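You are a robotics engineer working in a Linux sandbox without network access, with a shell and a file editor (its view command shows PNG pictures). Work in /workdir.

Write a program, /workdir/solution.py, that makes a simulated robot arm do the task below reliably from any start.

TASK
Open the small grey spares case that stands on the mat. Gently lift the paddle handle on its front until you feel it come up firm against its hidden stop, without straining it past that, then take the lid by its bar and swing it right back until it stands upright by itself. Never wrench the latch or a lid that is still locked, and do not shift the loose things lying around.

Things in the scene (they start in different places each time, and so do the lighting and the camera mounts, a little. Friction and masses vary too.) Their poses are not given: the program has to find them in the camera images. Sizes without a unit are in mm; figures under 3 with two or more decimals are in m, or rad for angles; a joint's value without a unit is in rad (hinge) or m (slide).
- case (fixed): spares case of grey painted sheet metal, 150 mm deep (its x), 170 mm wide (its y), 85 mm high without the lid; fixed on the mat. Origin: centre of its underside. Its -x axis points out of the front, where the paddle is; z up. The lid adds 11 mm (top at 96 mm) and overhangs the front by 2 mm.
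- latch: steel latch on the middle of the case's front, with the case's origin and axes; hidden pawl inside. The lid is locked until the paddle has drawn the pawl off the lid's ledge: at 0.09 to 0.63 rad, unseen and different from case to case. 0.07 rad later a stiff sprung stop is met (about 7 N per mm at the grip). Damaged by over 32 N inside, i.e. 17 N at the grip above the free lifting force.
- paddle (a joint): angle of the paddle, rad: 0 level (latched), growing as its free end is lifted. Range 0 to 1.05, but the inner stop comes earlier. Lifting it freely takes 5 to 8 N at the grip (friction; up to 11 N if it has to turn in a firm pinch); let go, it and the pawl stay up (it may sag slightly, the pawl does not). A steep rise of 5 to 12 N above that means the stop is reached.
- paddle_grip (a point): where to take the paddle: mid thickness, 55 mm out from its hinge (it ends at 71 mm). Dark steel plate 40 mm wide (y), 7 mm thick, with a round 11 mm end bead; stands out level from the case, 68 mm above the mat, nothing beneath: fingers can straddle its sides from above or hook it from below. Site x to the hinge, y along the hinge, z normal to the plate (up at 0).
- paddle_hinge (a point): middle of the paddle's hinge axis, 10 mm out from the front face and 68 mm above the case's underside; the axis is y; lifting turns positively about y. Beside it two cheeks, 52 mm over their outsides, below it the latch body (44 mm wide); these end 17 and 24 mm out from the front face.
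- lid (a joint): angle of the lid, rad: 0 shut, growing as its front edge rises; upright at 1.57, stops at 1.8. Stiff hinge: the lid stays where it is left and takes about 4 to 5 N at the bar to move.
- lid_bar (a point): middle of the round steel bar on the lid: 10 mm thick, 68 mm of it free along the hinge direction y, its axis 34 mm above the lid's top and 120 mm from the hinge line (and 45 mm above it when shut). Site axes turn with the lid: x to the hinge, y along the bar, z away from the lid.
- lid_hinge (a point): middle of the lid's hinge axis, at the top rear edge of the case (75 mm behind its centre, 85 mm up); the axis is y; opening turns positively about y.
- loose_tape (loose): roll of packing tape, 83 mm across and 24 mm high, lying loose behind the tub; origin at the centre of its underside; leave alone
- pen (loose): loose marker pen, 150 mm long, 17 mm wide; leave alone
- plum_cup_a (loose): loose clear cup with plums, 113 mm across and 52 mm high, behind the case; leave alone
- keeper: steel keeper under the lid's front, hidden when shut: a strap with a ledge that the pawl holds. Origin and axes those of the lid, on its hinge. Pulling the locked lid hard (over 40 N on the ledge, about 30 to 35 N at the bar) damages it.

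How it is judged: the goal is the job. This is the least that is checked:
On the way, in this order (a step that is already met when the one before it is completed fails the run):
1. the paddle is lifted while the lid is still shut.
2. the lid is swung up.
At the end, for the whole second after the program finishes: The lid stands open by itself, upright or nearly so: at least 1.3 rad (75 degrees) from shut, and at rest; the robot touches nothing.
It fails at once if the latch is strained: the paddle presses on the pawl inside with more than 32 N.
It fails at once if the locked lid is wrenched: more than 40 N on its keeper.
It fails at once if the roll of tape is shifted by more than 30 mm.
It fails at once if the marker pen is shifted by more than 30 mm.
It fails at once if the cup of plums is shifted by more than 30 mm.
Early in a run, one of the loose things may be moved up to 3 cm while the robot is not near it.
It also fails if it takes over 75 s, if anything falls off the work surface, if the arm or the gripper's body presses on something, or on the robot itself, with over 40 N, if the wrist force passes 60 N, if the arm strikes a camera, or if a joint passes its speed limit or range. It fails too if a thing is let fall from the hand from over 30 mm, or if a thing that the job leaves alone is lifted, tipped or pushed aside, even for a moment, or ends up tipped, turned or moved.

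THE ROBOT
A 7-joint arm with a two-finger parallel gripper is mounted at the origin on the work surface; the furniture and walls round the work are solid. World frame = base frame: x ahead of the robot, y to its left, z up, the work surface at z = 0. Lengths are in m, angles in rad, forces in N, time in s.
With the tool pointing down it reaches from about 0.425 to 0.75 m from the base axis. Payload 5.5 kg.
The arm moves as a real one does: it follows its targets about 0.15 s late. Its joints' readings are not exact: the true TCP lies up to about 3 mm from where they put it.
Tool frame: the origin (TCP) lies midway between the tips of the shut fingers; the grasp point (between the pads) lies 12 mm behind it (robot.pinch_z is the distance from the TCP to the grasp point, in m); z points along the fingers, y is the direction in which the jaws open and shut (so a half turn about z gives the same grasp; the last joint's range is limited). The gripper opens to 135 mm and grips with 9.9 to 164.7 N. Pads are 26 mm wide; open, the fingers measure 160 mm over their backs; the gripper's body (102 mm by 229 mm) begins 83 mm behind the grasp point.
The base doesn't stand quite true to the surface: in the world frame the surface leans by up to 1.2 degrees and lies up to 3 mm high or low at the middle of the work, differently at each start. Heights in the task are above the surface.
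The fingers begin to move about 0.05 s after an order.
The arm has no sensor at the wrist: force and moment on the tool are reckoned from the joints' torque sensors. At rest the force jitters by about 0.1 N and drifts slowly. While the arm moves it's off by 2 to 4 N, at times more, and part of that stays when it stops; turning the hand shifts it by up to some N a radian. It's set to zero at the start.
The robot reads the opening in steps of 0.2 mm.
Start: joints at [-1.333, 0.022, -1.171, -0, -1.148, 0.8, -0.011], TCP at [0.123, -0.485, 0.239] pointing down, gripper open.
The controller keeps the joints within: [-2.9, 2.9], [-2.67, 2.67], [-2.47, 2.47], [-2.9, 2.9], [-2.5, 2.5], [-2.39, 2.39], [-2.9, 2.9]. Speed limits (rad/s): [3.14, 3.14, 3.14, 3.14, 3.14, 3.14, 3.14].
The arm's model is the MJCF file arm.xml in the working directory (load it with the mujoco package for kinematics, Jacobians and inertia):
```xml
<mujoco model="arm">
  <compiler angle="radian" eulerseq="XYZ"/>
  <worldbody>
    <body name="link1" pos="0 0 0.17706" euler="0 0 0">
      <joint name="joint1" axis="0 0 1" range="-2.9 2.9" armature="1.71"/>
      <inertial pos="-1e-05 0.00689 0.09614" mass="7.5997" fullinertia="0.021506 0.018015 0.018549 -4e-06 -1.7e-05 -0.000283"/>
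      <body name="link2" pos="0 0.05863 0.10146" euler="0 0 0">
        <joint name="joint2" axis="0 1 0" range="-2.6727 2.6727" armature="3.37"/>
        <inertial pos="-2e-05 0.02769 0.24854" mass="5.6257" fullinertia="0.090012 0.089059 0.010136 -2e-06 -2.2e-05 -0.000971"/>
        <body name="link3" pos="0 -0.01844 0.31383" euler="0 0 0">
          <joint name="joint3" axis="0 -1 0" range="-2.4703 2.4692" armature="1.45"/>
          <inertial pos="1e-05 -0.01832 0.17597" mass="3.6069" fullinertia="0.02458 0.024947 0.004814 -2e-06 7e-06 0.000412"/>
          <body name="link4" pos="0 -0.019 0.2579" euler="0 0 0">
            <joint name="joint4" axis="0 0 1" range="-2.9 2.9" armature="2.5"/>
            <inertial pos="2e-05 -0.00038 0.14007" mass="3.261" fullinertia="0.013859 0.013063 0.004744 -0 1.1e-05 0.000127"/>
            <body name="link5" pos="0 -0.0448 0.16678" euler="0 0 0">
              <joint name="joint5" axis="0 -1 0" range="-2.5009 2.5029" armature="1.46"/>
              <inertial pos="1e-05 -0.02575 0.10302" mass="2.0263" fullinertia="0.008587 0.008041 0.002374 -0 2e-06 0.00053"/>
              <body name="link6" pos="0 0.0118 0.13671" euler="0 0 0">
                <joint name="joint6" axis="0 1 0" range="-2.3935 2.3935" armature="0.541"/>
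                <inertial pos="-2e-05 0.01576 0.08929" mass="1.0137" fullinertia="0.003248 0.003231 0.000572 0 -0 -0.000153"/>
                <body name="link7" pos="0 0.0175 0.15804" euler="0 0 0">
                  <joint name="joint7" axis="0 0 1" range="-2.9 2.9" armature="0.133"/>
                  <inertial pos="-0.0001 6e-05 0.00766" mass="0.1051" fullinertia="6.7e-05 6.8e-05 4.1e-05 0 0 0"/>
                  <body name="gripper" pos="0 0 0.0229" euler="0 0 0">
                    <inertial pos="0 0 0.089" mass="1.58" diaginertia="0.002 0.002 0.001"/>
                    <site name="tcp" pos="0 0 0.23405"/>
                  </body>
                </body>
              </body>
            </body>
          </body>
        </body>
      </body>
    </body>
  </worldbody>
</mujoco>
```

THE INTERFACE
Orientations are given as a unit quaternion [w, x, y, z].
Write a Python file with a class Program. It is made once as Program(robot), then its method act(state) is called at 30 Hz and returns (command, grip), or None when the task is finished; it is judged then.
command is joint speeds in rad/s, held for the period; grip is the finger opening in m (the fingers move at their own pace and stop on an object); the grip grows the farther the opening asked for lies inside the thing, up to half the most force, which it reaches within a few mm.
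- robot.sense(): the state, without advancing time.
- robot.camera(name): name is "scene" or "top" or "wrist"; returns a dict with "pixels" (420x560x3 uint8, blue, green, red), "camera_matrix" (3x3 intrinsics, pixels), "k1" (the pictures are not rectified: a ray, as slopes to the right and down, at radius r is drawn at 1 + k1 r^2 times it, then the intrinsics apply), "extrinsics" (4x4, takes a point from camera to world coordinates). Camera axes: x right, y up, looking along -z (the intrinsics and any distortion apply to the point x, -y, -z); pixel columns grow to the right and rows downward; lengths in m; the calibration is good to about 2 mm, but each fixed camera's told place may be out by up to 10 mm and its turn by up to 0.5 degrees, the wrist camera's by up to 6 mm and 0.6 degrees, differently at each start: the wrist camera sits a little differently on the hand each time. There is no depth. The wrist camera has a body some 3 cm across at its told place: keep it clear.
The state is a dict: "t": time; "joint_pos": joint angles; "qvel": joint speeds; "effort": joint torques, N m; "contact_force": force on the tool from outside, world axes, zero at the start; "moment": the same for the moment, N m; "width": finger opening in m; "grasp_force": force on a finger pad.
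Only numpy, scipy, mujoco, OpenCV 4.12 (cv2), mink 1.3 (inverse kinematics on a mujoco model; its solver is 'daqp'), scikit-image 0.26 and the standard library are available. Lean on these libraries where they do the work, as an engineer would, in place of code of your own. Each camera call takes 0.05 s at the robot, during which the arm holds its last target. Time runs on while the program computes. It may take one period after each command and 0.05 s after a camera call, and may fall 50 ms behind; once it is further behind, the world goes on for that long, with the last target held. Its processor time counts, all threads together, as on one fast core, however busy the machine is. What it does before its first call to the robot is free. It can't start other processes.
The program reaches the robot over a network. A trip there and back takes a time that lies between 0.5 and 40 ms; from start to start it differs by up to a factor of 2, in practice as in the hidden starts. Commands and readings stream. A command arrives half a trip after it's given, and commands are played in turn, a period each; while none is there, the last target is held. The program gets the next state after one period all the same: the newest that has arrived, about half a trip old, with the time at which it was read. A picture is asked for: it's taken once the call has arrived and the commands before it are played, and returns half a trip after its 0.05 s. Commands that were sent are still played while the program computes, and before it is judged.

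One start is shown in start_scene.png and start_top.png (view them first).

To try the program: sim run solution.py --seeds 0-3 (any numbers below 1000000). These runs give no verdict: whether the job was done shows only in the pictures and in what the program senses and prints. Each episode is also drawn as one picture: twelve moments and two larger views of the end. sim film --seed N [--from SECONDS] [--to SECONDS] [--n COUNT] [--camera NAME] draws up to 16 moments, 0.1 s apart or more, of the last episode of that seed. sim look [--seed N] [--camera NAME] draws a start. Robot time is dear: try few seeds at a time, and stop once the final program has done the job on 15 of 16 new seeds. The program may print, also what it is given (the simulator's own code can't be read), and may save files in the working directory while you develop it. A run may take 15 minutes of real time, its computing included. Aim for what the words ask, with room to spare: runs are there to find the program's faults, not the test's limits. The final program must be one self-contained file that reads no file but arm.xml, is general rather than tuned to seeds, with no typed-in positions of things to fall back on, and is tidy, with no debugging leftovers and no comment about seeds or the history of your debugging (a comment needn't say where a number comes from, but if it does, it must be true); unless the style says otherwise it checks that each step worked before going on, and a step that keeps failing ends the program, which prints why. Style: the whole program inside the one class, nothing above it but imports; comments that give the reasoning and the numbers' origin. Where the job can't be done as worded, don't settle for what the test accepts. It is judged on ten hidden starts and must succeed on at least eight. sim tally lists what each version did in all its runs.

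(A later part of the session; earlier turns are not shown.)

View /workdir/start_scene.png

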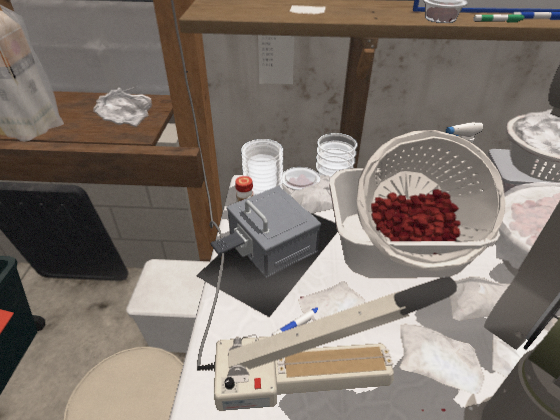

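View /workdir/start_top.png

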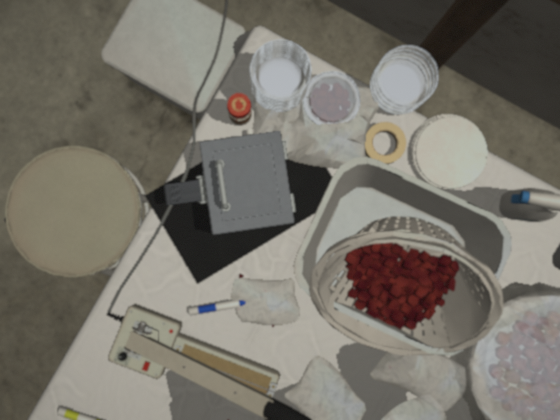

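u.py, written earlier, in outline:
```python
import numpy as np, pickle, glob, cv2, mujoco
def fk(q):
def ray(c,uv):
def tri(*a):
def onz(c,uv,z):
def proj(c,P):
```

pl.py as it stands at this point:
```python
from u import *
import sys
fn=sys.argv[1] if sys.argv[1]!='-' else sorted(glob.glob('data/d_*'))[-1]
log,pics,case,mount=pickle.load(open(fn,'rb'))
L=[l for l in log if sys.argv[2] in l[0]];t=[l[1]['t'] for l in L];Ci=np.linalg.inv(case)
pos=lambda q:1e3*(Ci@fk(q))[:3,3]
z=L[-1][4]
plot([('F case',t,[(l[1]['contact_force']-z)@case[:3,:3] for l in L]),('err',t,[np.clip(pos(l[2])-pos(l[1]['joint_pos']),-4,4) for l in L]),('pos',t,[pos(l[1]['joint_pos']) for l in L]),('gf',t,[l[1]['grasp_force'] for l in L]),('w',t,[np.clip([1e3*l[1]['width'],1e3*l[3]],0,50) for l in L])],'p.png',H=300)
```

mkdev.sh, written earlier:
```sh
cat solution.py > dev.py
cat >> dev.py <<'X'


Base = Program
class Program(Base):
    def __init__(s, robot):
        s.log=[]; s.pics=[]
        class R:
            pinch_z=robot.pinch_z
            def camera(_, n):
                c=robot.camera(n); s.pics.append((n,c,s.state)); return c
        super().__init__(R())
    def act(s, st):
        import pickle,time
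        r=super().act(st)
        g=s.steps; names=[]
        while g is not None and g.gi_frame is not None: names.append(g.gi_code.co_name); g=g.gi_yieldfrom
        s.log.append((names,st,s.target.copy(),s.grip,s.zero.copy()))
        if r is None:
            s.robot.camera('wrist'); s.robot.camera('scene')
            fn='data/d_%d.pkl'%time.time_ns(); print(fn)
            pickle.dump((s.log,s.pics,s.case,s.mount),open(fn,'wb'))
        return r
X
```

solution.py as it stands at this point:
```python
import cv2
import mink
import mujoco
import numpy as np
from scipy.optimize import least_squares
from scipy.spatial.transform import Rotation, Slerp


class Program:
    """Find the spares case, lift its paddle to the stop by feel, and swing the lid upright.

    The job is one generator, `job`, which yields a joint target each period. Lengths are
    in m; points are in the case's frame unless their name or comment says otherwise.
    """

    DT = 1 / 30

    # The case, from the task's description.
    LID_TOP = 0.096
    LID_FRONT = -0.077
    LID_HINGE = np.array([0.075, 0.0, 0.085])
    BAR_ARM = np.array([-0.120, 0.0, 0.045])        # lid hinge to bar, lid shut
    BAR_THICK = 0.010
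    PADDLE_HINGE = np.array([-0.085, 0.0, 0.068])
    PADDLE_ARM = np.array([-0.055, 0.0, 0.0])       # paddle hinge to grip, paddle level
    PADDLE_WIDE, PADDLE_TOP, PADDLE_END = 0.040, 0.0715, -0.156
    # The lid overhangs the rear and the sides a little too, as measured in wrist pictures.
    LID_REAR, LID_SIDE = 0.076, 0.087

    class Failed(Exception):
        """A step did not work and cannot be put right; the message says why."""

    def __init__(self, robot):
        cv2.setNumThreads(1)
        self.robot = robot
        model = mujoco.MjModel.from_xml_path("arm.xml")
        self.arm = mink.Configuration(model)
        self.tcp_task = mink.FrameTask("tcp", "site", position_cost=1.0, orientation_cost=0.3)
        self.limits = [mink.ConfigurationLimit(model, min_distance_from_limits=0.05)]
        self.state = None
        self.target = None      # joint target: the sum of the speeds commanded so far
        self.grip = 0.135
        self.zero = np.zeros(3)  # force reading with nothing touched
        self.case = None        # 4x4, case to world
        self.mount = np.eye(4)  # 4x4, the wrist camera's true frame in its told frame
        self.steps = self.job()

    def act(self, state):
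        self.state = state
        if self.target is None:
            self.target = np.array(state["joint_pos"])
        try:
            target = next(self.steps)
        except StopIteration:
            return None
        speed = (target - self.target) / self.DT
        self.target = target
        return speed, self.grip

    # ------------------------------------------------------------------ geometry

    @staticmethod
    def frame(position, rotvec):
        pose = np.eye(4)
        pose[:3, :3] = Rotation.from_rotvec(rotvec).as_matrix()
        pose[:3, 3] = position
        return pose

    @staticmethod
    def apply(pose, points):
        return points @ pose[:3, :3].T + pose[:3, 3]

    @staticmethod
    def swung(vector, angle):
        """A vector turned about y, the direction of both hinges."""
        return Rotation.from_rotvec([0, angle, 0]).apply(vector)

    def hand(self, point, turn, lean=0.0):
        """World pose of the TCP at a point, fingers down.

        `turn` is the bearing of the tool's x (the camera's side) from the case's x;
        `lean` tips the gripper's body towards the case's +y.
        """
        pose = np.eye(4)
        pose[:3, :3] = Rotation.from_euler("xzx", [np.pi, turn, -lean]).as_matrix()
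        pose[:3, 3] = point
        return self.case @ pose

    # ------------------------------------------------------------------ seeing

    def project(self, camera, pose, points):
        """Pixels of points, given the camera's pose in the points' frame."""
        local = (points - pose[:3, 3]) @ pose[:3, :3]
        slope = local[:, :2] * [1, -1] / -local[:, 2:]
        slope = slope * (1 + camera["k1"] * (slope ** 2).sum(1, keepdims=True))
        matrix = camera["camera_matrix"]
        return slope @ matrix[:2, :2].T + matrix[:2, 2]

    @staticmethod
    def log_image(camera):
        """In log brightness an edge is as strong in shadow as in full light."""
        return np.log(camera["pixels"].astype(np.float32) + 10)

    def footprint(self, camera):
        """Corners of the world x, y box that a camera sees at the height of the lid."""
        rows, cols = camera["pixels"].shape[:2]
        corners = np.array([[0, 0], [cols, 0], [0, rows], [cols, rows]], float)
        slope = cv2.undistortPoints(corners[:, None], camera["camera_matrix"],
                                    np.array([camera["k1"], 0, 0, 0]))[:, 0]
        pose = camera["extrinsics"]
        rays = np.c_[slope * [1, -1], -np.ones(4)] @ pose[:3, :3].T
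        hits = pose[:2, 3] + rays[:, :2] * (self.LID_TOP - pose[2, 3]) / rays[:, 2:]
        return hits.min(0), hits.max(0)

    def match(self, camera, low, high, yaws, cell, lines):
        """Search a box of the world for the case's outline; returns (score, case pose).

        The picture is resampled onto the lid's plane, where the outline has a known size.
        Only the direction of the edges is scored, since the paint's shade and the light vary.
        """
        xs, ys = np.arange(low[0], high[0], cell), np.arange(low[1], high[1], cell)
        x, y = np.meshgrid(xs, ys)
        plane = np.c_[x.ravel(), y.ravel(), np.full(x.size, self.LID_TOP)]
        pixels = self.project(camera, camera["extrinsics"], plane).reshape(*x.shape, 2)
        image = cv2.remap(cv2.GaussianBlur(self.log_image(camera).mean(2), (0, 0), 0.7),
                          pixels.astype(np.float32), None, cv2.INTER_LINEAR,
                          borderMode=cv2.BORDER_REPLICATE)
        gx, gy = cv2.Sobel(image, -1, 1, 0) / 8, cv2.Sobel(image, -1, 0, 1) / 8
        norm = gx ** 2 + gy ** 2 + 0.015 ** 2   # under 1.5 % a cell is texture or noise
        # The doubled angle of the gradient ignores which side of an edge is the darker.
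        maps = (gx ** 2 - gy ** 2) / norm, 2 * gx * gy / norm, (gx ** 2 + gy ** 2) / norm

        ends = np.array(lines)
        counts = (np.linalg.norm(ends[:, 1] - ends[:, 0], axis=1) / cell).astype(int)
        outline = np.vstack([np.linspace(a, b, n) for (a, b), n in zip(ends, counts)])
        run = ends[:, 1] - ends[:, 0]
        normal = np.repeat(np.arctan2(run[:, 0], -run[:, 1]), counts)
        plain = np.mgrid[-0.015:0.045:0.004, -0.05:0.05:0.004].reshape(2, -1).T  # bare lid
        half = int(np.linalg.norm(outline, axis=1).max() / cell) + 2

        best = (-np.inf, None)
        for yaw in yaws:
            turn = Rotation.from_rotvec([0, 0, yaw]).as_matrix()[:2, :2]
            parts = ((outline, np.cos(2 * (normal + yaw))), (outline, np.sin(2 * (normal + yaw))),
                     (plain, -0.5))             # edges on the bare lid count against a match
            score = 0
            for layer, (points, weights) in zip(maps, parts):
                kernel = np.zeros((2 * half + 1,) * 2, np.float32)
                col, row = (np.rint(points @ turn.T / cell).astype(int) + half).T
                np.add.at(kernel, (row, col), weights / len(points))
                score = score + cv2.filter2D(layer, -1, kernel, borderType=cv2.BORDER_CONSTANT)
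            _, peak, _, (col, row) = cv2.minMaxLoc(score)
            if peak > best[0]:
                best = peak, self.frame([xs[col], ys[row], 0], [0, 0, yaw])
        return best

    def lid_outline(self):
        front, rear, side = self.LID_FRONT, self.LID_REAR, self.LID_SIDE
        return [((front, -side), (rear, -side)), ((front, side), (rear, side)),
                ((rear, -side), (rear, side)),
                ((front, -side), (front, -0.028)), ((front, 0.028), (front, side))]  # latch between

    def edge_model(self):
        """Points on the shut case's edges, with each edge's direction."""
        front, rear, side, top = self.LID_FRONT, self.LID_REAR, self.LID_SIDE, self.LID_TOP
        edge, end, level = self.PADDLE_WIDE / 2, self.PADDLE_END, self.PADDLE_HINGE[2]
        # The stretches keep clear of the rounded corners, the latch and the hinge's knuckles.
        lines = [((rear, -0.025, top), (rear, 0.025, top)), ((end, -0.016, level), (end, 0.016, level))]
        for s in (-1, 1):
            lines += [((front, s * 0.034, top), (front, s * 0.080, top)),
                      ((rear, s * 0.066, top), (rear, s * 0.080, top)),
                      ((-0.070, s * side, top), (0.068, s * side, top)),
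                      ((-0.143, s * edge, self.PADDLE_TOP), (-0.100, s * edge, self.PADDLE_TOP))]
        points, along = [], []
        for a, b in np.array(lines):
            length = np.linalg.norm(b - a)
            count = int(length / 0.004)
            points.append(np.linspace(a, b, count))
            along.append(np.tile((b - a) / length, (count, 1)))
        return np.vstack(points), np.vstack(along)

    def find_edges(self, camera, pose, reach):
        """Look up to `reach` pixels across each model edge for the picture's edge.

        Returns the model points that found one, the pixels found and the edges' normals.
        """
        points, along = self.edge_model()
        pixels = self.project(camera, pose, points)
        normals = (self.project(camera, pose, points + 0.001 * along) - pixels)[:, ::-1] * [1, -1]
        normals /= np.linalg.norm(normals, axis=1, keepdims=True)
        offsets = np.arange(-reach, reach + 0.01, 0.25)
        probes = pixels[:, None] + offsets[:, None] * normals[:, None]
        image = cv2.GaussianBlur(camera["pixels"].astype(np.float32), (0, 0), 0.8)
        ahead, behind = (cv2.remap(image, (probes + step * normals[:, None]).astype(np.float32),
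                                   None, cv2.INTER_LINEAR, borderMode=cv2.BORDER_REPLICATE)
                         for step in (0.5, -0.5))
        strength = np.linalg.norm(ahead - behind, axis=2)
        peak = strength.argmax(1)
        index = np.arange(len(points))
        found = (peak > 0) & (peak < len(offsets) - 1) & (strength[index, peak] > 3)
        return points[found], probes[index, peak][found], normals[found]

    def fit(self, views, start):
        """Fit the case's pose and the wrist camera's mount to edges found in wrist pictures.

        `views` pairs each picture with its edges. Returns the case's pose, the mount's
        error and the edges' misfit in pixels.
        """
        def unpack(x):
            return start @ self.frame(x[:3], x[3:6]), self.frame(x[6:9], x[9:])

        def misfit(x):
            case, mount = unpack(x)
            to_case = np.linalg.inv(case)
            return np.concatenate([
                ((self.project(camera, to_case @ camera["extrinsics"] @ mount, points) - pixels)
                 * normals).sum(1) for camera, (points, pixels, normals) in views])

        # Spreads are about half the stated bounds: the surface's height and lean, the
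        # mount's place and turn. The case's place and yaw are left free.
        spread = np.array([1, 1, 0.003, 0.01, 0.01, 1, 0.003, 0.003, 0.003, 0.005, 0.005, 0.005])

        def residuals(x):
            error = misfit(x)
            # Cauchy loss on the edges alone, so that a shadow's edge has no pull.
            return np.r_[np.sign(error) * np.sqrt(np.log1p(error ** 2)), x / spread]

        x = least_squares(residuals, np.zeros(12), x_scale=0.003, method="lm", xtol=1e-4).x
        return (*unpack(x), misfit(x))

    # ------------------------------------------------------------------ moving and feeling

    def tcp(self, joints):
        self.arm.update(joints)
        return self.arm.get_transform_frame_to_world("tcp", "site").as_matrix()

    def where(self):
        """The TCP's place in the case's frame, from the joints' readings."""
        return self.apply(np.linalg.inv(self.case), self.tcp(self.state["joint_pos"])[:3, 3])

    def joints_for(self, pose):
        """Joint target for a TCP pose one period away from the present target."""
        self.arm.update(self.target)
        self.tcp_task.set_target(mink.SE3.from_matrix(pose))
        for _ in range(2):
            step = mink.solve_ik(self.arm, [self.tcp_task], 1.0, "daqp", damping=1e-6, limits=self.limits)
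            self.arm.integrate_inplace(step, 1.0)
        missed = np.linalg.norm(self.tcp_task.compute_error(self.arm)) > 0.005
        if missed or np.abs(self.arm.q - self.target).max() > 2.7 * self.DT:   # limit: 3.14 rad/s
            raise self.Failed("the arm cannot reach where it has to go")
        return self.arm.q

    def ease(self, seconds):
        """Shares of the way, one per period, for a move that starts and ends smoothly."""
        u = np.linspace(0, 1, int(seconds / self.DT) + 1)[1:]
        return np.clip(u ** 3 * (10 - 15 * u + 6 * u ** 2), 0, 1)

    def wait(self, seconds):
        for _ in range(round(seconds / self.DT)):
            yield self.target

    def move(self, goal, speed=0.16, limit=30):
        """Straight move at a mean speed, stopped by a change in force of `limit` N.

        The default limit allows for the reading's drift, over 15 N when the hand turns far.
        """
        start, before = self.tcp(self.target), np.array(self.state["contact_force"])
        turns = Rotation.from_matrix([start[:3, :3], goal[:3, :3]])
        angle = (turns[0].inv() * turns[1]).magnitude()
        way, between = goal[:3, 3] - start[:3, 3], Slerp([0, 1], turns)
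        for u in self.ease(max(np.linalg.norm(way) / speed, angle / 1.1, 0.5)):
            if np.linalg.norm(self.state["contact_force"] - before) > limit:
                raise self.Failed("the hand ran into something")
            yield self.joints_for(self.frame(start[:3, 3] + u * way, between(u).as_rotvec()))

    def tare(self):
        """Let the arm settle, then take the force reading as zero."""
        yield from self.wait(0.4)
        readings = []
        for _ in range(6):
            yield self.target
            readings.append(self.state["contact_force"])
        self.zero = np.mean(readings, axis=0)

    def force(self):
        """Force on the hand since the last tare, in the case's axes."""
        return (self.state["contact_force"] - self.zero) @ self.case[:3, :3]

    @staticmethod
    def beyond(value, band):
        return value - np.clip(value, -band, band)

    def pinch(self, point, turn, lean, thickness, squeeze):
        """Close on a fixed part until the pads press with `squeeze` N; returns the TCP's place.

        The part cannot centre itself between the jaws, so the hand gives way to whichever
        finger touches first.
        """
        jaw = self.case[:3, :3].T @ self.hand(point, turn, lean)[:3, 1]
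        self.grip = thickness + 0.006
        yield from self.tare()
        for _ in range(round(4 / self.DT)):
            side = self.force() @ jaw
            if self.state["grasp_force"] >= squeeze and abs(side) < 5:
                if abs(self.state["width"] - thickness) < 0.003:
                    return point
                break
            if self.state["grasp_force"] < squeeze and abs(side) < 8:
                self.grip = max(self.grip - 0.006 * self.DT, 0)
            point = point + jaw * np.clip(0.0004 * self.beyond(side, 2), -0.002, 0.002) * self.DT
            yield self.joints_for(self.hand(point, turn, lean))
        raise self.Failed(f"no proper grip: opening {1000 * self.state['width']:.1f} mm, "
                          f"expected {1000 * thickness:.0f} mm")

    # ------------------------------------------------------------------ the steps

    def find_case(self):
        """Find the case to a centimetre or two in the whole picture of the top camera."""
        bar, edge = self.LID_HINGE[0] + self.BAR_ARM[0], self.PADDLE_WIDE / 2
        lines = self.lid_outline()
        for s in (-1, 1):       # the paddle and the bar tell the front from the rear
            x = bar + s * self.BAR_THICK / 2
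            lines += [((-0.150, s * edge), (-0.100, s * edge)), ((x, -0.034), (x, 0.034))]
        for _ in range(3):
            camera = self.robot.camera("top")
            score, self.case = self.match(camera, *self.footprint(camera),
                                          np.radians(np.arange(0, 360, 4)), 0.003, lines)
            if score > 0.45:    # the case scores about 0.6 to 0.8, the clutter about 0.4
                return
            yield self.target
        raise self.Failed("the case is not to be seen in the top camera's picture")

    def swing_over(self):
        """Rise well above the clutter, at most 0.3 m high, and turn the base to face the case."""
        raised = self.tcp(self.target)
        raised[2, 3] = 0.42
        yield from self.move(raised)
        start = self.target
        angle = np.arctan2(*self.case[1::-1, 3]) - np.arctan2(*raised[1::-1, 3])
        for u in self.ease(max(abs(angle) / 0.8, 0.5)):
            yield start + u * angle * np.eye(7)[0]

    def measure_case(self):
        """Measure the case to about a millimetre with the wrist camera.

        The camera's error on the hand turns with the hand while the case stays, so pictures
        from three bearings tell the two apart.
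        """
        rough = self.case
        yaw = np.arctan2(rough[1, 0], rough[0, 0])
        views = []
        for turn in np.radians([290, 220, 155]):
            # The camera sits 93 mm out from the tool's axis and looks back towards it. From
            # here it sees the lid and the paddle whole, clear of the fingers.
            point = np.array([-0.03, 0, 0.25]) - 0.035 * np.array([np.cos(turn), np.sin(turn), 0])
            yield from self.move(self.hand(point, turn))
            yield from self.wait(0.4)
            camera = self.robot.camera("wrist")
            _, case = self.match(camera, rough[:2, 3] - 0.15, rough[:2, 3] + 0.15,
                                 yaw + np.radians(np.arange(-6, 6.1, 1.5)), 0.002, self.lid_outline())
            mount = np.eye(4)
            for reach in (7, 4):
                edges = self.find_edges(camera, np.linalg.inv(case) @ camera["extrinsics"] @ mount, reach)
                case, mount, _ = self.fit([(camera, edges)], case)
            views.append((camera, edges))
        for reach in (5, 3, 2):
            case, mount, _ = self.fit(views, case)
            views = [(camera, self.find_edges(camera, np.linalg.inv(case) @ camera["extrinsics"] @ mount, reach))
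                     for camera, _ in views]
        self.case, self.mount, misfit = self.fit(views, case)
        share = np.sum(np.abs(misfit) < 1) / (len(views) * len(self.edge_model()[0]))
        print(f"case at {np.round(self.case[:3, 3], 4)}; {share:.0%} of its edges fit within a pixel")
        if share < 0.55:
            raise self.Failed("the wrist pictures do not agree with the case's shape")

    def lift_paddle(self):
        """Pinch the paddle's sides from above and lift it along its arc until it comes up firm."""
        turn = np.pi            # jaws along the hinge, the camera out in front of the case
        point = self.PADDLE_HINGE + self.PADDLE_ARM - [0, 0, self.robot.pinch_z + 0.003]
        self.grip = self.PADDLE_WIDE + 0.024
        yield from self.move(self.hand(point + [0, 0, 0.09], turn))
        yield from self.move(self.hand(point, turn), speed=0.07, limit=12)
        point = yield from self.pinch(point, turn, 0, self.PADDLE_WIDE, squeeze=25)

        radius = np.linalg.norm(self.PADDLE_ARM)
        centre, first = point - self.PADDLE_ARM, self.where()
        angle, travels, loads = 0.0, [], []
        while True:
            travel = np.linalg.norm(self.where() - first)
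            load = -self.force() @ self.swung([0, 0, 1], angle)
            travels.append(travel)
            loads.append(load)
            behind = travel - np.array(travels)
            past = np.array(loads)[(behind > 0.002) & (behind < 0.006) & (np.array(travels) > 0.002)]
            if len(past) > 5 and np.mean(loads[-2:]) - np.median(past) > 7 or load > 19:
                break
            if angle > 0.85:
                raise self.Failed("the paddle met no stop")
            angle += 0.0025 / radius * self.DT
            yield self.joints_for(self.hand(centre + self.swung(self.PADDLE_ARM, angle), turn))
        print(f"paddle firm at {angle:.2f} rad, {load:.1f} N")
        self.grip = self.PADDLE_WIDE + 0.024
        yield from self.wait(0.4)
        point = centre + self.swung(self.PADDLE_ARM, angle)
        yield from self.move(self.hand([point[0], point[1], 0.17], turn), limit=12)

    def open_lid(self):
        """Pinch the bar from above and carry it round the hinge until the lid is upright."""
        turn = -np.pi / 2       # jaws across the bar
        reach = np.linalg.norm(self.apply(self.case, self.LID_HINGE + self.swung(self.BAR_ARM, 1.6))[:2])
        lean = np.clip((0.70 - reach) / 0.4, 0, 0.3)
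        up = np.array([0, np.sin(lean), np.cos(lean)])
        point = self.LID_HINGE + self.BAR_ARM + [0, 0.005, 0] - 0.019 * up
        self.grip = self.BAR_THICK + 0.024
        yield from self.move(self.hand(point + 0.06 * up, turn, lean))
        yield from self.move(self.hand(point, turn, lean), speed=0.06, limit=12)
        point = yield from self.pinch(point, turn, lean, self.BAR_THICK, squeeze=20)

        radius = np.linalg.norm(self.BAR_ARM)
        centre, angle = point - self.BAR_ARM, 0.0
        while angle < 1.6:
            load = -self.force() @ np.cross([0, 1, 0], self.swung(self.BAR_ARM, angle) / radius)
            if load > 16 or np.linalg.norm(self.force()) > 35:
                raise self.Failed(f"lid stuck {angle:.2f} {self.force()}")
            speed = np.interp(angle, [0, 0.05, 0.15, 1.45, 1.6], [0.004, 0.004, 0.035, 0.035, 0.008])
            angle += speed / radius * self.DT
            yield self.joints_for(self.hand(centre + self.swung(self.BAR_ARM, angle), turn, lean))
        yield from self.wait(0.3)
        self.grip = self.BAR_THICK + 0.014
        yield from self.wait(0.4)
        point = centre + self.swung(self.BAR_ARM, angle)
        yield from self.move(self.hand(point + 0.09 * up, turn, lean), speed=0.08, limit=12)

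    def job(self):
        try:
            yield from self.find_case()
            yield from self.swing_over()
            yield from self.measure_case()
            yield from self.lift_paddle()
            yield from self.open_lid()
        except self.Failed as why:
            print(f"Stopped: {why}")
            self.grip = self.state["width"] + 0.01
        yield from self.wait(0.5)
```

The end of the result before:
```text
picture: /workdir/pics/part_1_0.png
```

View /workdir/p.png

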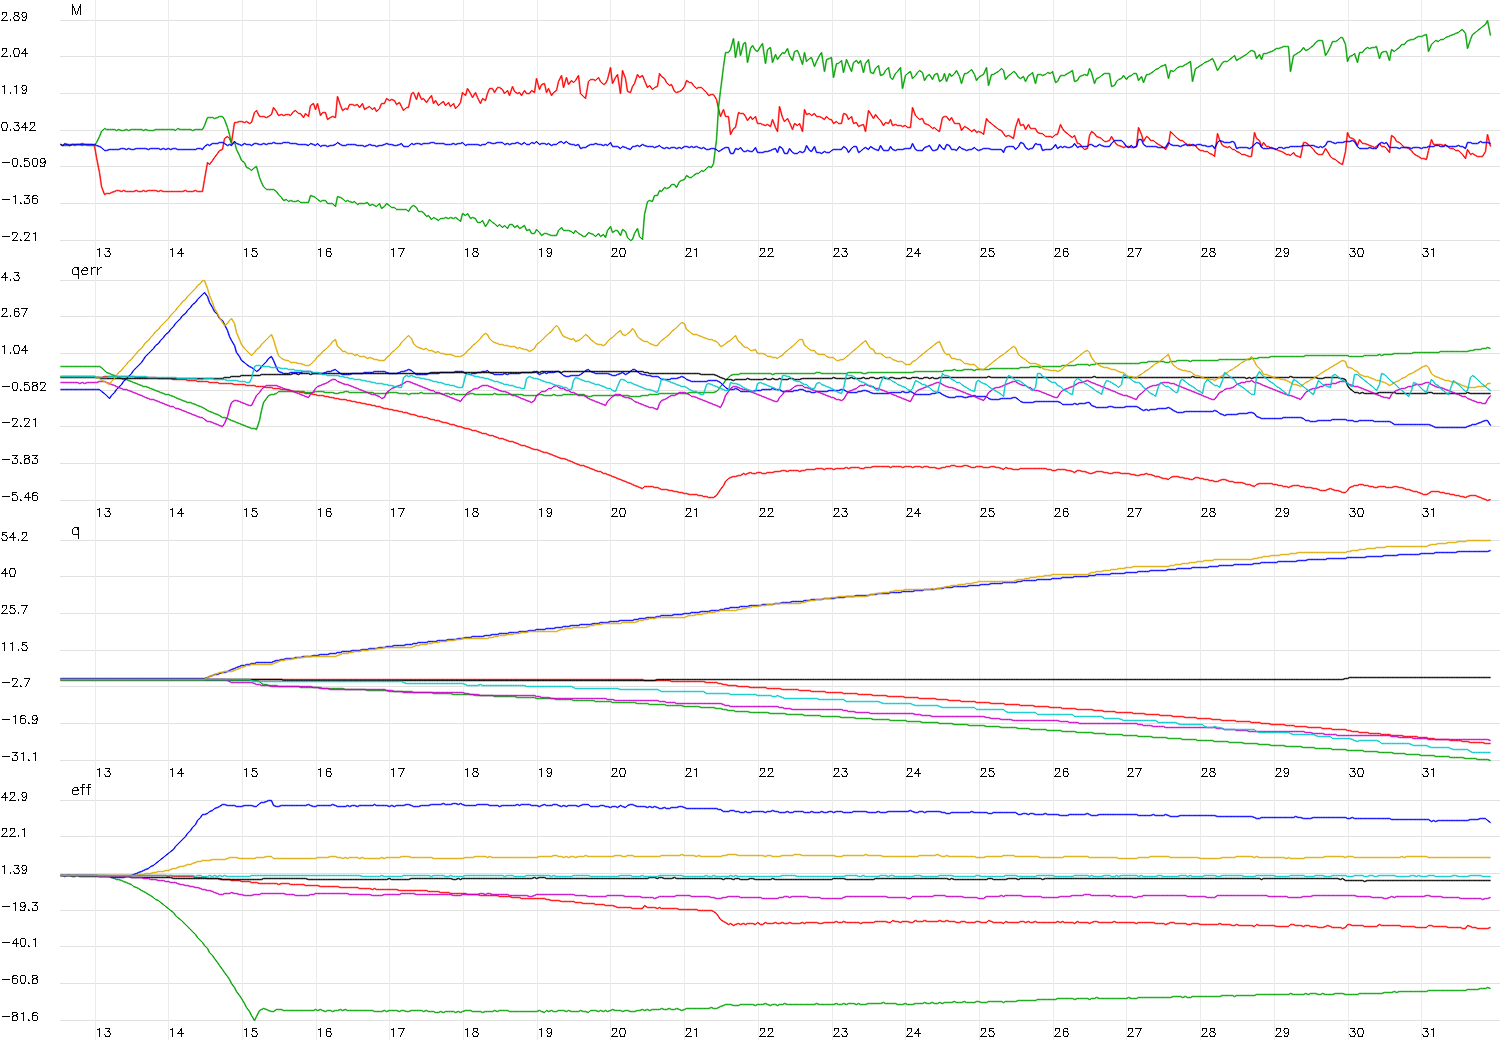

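```bash
cd /workdir; python -c "
import cv2
im=cv2.imread('pics/part_1_0.png');print(im.shape)
h,w=im.shape[:2]
"; for t in 14 21 27 33; do p=$(sim film --seed 0 --from $t --to $t --n 1 --camera scene | awk '{print $2}'); cp $p f_$t.png; done; python -c "
import cv2,numpy as np
im=[cv2.imread(f'f_{t}.png') for t in (14,21,27,33)];print(im[0].shape)
h,w=im[0].shape[:2]
cv2.imwrite('m.png',np.hstack(im))
"
```

View /workdir/pics/film_4_0.png

```text
(900, 1200, 3)
(450, 1200, 3)
```

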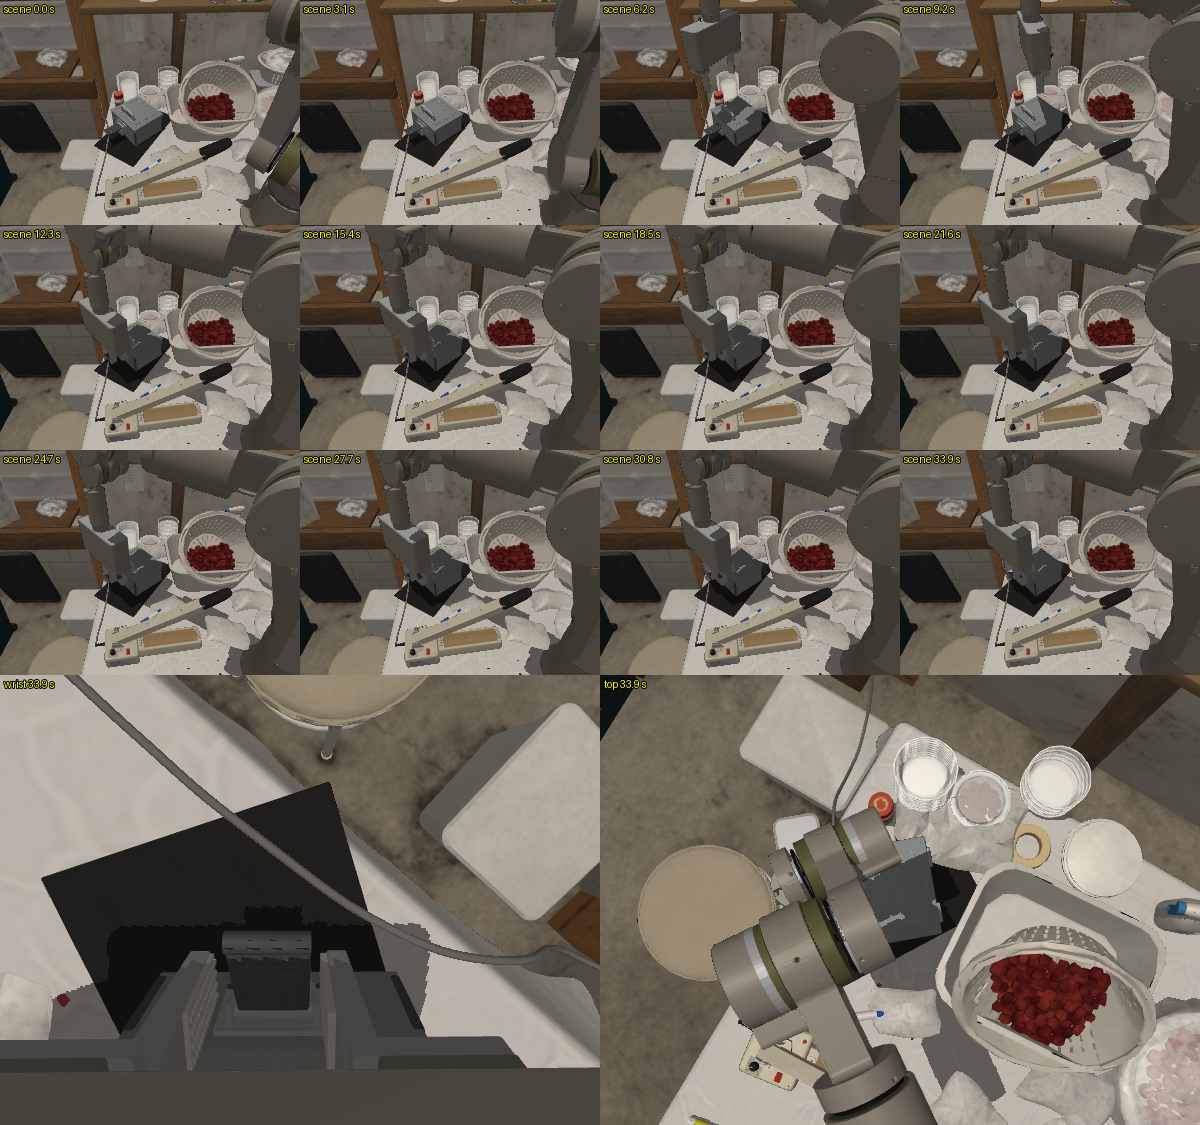

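```bash
cd /workdir; python -c "
from u import *
log,pics,case,mount=pickle.load(open(sorted(glob.glob('data/d_*'))[-1],'rb'))
im=[cv2.resize(np.clip(cv2.imread(f'f_{t}.png')[200:300,170:290]*2.5,0,255).astype(np.uint8),None,fx=4,fy=4,interpolation=cv2.INTER_CUBIC) for t in (14,21,27,33)]
cv2.imwrite('m.png',np.hstack(im))
c=dict(pics[-2][1]);c['extrinsics']=np.linalg.inv(case)@c['extrinsics']@mount
print(c['extrinsics'][:3,3],(np.linalg.inv(case)@fk(log[-1][1]['joint_pos']))[:3,3])
for a in np.arange(0,.9,.1): print(a,proj(c,[[-.085-.0655*np.cos(a)-.0055*.95,s,.068+.0655*np.sin(a)-.0015] for s in (-.02,.02)]).ravel())
print((np.array([222,931-675])*560/600),311*560/600)
"
```

View /workdir/m.png

```text
[-0.2169  0.0148  0.2904] [-0.1219  0.0008  0.0972]
0.0 [209.0321 198.1368 280.4691 197.9834]
0.1 [207.3402 201.8819 280.7296 201.7178]
0.2 [205.6311 206.9804 280.9965 206.8026]
0.30000000000000004 [203.9276 213.4711 281.2663 213.2763]
0.4 [202.2557 221.367  281.5353 221.1517]
0.5 [200.6443 230.649  281.799  230.4098]
0.6000000000000001 [199.1246 241.2604 282.0528 240.9937]
0.7000000000000001 [197.7291 253.102  282.2916 252.8046]
0.8 [196.4905 266.0297 282.51   265.6987]
[207.2    238.9333] 290.26666666666665
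```

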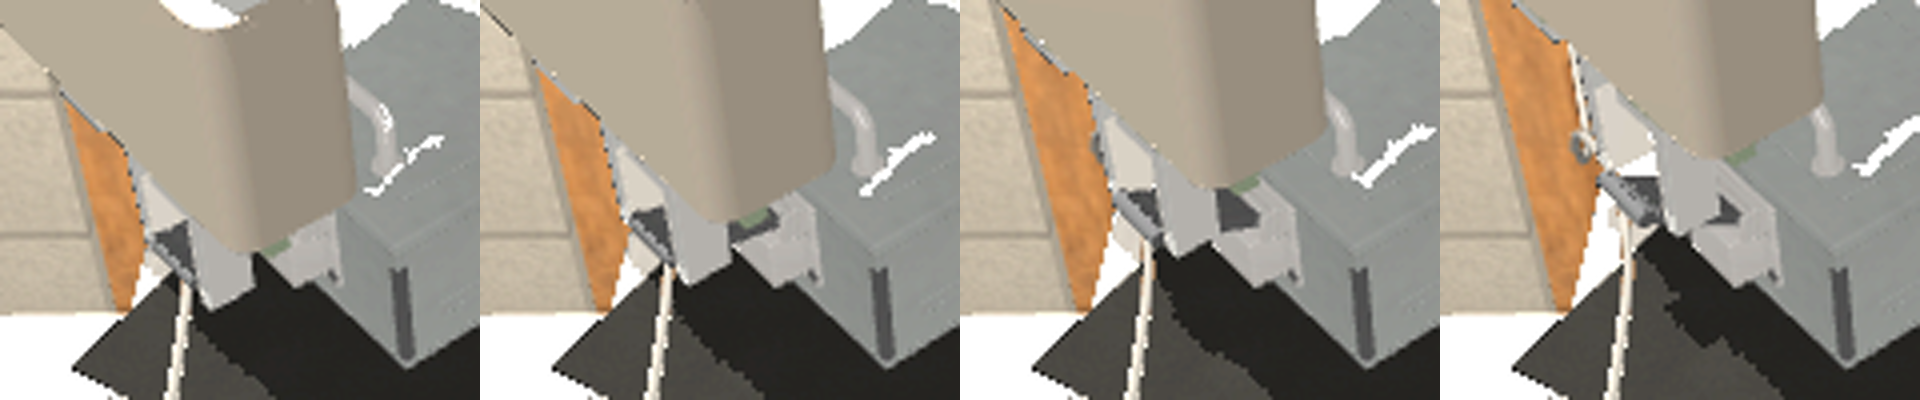

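```bash
cd /workdir; python -c "
from u import *
log,pics,case,mount=pickle.load(open(sorted(glob.glob('data/d_*'))[-1],'rb'));Ci=np.linalg.inv(case)
S=[]
def go(L,name,dz):
  t=[s['t'] for s in L];F=np.array([s['contact_force'] for s in L])@case[:3,:3];M=np.array([s['moment'] for s in L])@case[:3,:3];F-=F[:8].mean(0);M-=M[:8].mean(0)
  P=np.array([(Ci@fk(s['joint_pos']))[:3,3] for s in L])
  print(name,np.linalg.lstsq(np.c_[F,np.ones(len(F))],M,rcond=None)[0].T)
  S.append((name,t,np.array([-(M+np.cross(P+[0,0,h]-[-.085,0,.068+dz],F))[:,1]/.055 for h in (.21,.234,.257)]).T))
go([l[1] for l in log if 'lift_paddle' in l[0] and l[1]['t']>12.3],'pinch',0)
log,views,b=pickle.load(open(sorted(glob.glob('data/e_*'))[0],'rb'))
go([l[1] for l in log if l[1]['t']>14.5],'air',.07)
plot(S,'p.png',H=400)
"
```

View /workdir/p.png

```text
pinch [[ 0.0092  0.2154 -0.0099 -0.098 ]
 [-0.2471  0.0052 -0.0245  0.0578]
 [ 0.0049  0.0087  0.0058  0.0013]]
air [[-0.001   0.1698 -0.0475  0.0015]
 [-0.1652  0.0006  0.0125  0.0036]
 [ 0.0446 -0.0117 -0.0014  0.0057]]
```

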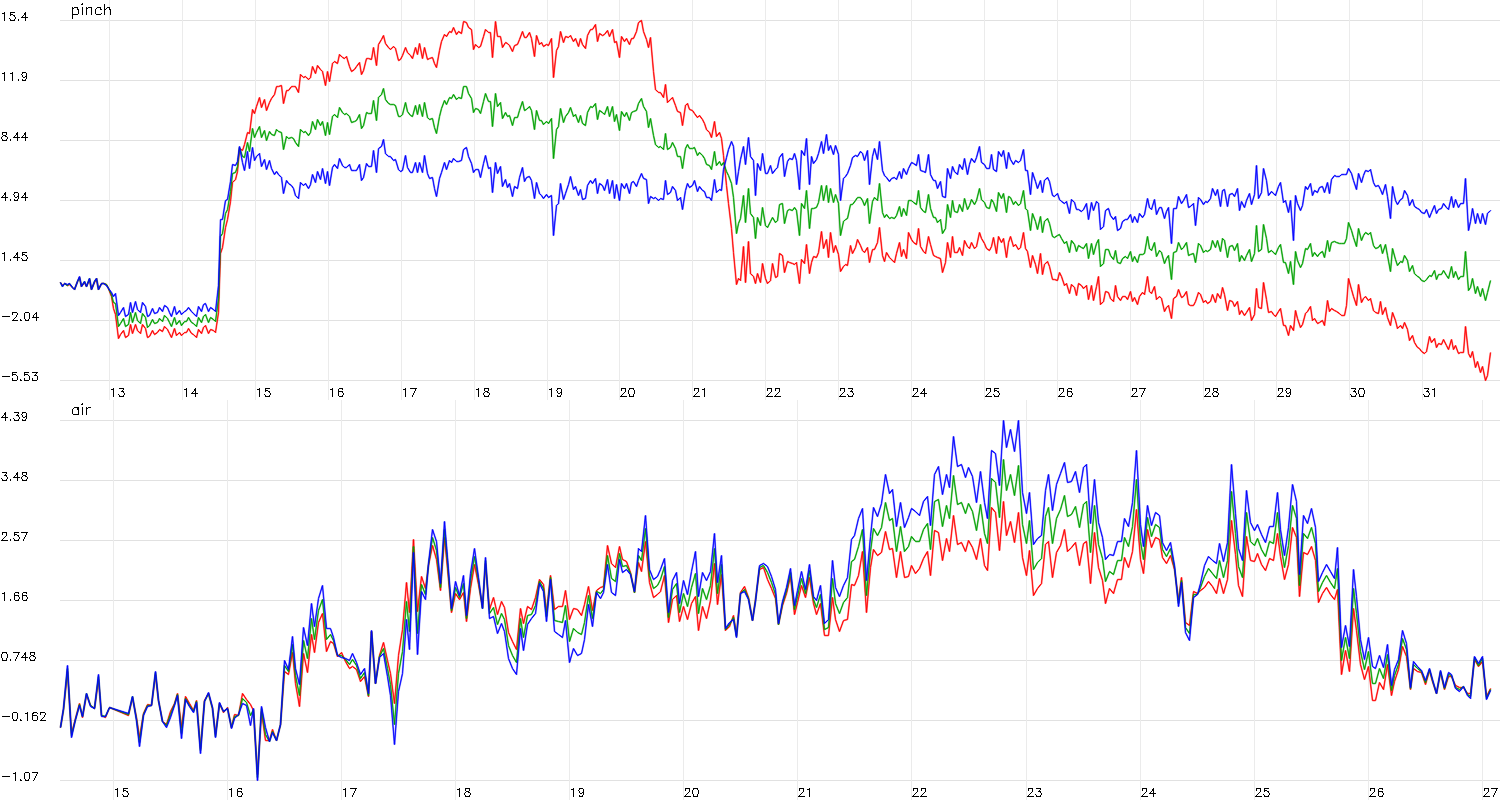

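```bash
cd /workdir; python - <<'E'
s=open('solution.py').read()
a=s.index("    def hand(self");b=s.index("    # ------------------------------------------------------------------ seeing")
s=s[:a]+'''    def hand(self, point, turn, tilt=0.0, lean=0.0, depth=0.0):
        """World pose of the TCP, fingers down, with `point` lying `depth` up from their tips.

        `turn` is the bearing of the tool's x (the camera's side) from the case's x. `tilt`
        tips the gripper's body towards the case's rear, `lean` towards its +y.
        """
        axes = Rotation.from_rotvec([0, tilt, 0]) * Rotation.from_euler("xzx", [np.pi, turn, -lean])
        return self.case @ self.frame(point + axes.apply([0, 0, depth]), axes.as_rotvec())

    def shifted(self, pose, offset):
        """A world pose moved by an offset given in the case's axes."""
        return self.frame(self.case[:3, :3] @ offset, np.zeros(3)) @ pose

'''+s[b:]
s=s.replace("np.zeros(3)  # force reading with nothing touched","np.zeros(6)  # force and moment as read with nothing touched")
s=s.replace('readings.append(self.state["contact_force"])','readings.append(np.r_[self.state["contact_force"], self.state["moment"]])')
s=s.replace('''- self.zero) @ self.case[:3, :3]
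''','''- self.zero[:3]) @ self.case[:3, :3]

    def load(self, hinge, arm):
        """The hand's opening torque about a hinge, as a force at the end of `arm`.

        It counts the twist that the pads pass on as well as their pull. The moment reading
        is about the origin of the arm's last joint.
        """
        self.arm.update(self.state["joint_pos"])
        wrist = self.arm.get_transform_frame_to_world("link7", "body").translation()
        lever = self.apply(np.linalg.inv(self.case), wrist) - hinge
        moment = (self.state["moment"] - self.zero[3:]) @ self.case[:3, :3]
        return -(moment + np.cross(lever, self.force()))[1] / np.linalg.norm(arm)
''')
a=s.index("    def pinch(self");b=s.index("    # ------------------------------------------------------------------ the steps")
s=s[:a]+'''    def pinch(self, pose, thickness, squeeze):
        """Close on a fixed part with about `squeeze` N; returns how far the hand gave way.

        The part cannot centre itself between the jaws, so the hand gives way to whichever
        finger touches first.
        """
        jaw, offset = pose[:3, 1] @ self.case[:3, :3], np.zeros(3)
        self.grip = thickness + 0.005
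        yield from self.tare()
        for _ in range(round(4 / self.DT)):
            side, pressed = self.force() @ jaw, self.state["grasp_force"]
            if pressed >= squeeze and abs(side) < 8:
                if abs(self.state["width"] - thickness) < 0.003:
                    return offset
                break
            if pressed < squeeze and abs(side) < 10:
                # The grip grows by about 40 N a mm, so the last part is taken slowly.
                self.grip -= (0.005 if pressed < 2 else 0.001) * self.DT
            offset += jaw * np.clip(0.0003 * self.beyond(side, 3), -0.002, 0.002) * self.DT
            yield self.joints_for(self.shifted(pose, offset))
        raise self.Failed(f"no proper grip: opening {1000 * self.state['width']:.1f} mm, "
                          f"expected {1000 * thickness:.0f} mm")

    def give(self, along):
        """One period's yielding to the force across the direction of travel."""
        force = self.force()
        across = force - along * (force @ along)
        return np.clip(0.0002 * self.beyond(across, 4), -0.002, 0.002) * self.DT

'''+s[b:]
a=s.index("    def lift_paddle");b=s.index("    def job")
s=s[:a]+'''    def lift_paddle(self):
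        """Pinch the paddle's sides from above and lift it along its arc until it comes up firm."""
        def pose(angle):
            return self.hand(self.PADDLE_HINGE + self.swung(self.PADDLE_ARM, angle), np.pi,
                             tilt=angle - 0.35, depth=self.robot.pinch_z + 0.004)

        self.grip = self.PADDLE_WIDE + 0.024
        yield from self.move(self.shifted(pose(-0.05), [0, 0, 0.07]))
        yield from self.move(pose(-0.05), speed=0.07, limit=12)
        for u in self.ease(0.8):
            yield self.joints_for(pose(-0.05 * (1 - u)))
        offset = yield from self.pinch(pose(0), self.PADDLE_WIDE, squeeze=40)

        radius = np.linalg.norm(self.PADDLE_ARM)
        angle, angles, loads = 0.0, [], []
        while True:
            angles.append(angle)
            loads.append(self.load(self.PADDLE_HINGE, self.PADDLE_ARM))
            behind = (angle - np.array(angles)) * radius
            past = np.array(loads)[(behind > 0.002) & (behind < 0.006) & (np.array(angles) > 0.06)]
            if len(past) > 5 and np.mean(loads[-2:]) - np.median(past) > 7 or loads[-1] > 19:
                break
            if angle > 0.85:
                raise self.Failed("the paddle met no stop")
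            angle += 0.0025 / radius * self.DT
            offset += self.give(self.swung([0, 0, 1], angle))
            yield self.joints_for(self.shifted(pose(angle), offset))
        print(f"paddle firm at {angle:.2f} rad, {loads[-1]:.1f} N")
        self.grip = self.PADDLE_WIDE + 0.024
        yield from self.wait(0.4)
        yield from self.move(self.shifted(pose(angle), [0, 0, 0.11 - radius * np.sin(angle)]), limit=12)

    def open_lid(self):
        """Pinch the bar from above and carry it round the hinge until the lid is upright."""
        reach = np.linalg.norm(self.apply(self.case, self.LID_HINGE + self.swung(self.BAR_ARM, 1.6))[:2])
        lean = np.clip((0.70 - reach) / 0.4, 0, 0.3)
        up = np.array([0, np.sin(lean), np.cos(lean)])

        def pose(angle):
            return self.hand(self.LID_HINGE + self.swung(self.BAR_ARM, angle) + [0, 0.005, 0],
                             -np.pi / 2, lean=lean, depth=0.019)

        self.grip = self.BAR_THICK + 0.024
        yield from self.move(self.shifted(pose(0), 0.06 * up))
        yield from self.move(pose(0), speed=0.06, limit=12)
        offset = yield from self.pinch(pose(0), self.BAR_THICK, squeeze=25)

        radius, angle = np.linalg.norm(self.BAR_ARM), 0.0
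        while angle < 1.6:
            load = self.load(self.LID_HINGE, self.BAR_ARM)
            if load > 16 or np.linalg.norm(self.force()) > 35:
                raise self.Failed(f"lid stuck {angle:.2f} {self.force()}")
            speed = np.interp(angle, [0, 0.05, 0.15, 1.45, 1.6], [0.004, 0.004, 0.035, 0.035, 0.008])
            angle += speed / radius * self.DT
            offset += self.give(self.swung(self.BAR_ARM, angle + np.pi / 2) / radius)
            yield self.joints_for(self.shifted(pose(angle), offset))
        yield from self.wait(0.3)
        self.grip = self.BAR_THICK + 0.014
        yield from self.wait(0.4)
        yield from self.move(self.shifted(pose(angle), offset + 0.09 * up), speed=0.08, limit=12)

'''+s[b:]
open('solution.py','w').write(s)
E
cat > pl.py <<'E'
from u import *
import sys
fn=sys.argv[1] if sys.argv[1][0]!='-' else sorted(glob.glob('data/d_*'))[int(sys.argv[1])]
log,pics,case,mount=pickle.load(open(fn,'rb'))
L=[l for l in log if sys.argv[2] in l[0]];Ci=np.linalg.inv(case)
i0=[i for i,l in enumerate(L) if 'tare' in l[0]][0];L=L[i0:];t=[l[1]['t'] for l in L]
pos=lambda q:1e3*(Ci@fk(q))[:3,3]
z=L[20][4];H,r=(([-.085,0,.068],.055) if 'pad' in sys.argv[2] else ([.075,0,.085],.128))
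F=np.array([(l[1]['contact_force']-z[:3])@case[:3,:3] for l in L]);M=np.array([(l[1]['moment']-z[3:])@case[:3,:3] for l in L])
W=np.array([(Ci@fk(l[1]['joint_pos'])@[0,0,-.25695,1])[:3] for l in L])
plot([('load',t,-(M+np.cross(W-H,F))[:,1]/r),('F case',t,F),('err',t,[np.clip(pos(l[2])-pos(l[1]['joint_pos']),-8,8) for l in L]),('pos',t,[pos(l[1]['joint_pos'])-pos(L[0][1]['joint_pos']) for l in L]),('gf,w',t,[(l[1]['grasp_force'],min(50,1e3*l[1]['width'])) for l in L])],sys.argv[3],W=950,H=250)
E
cat > both.sh <<'E'
rm -f p1.png p2.png; python pl.py $1 lift_paddle p1.png; python pl.py $1 open_lid p2.png || cp p1.png p2.png
python -c "
import cv2,numpy as np;cv2.imwrite('p.png',np.hstack([cv2.imread('p1.png'),cv2.imread('p2.png')]))"
E
sh mkdev.sh; sim run dev.py --seeds 0; sh both.sh -1
```

View /workdir/p.png

```text
seed 0: ran (31.6 s, 1.0 s of it while the program computed)
  peaks (forces smoothed over 0.04 s; joint_speed as a share of its limit): {'wrist_N': 23.99, 'joint_speed': 0.7}
  printed:
    case at [0.5775 0.1681 0.0063]; 93% of its edges fit within a pixel
    paddle firm at 0.32 rad, 19.8 N
    Stopped: lid stuck 0.06 [  5.3056001    1.41636765 -22.16305077]
    data/d_1799226338791440731.pkl
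seed 0 drawn, picture: /workdir/pics/film_5_0.png
1 run
```

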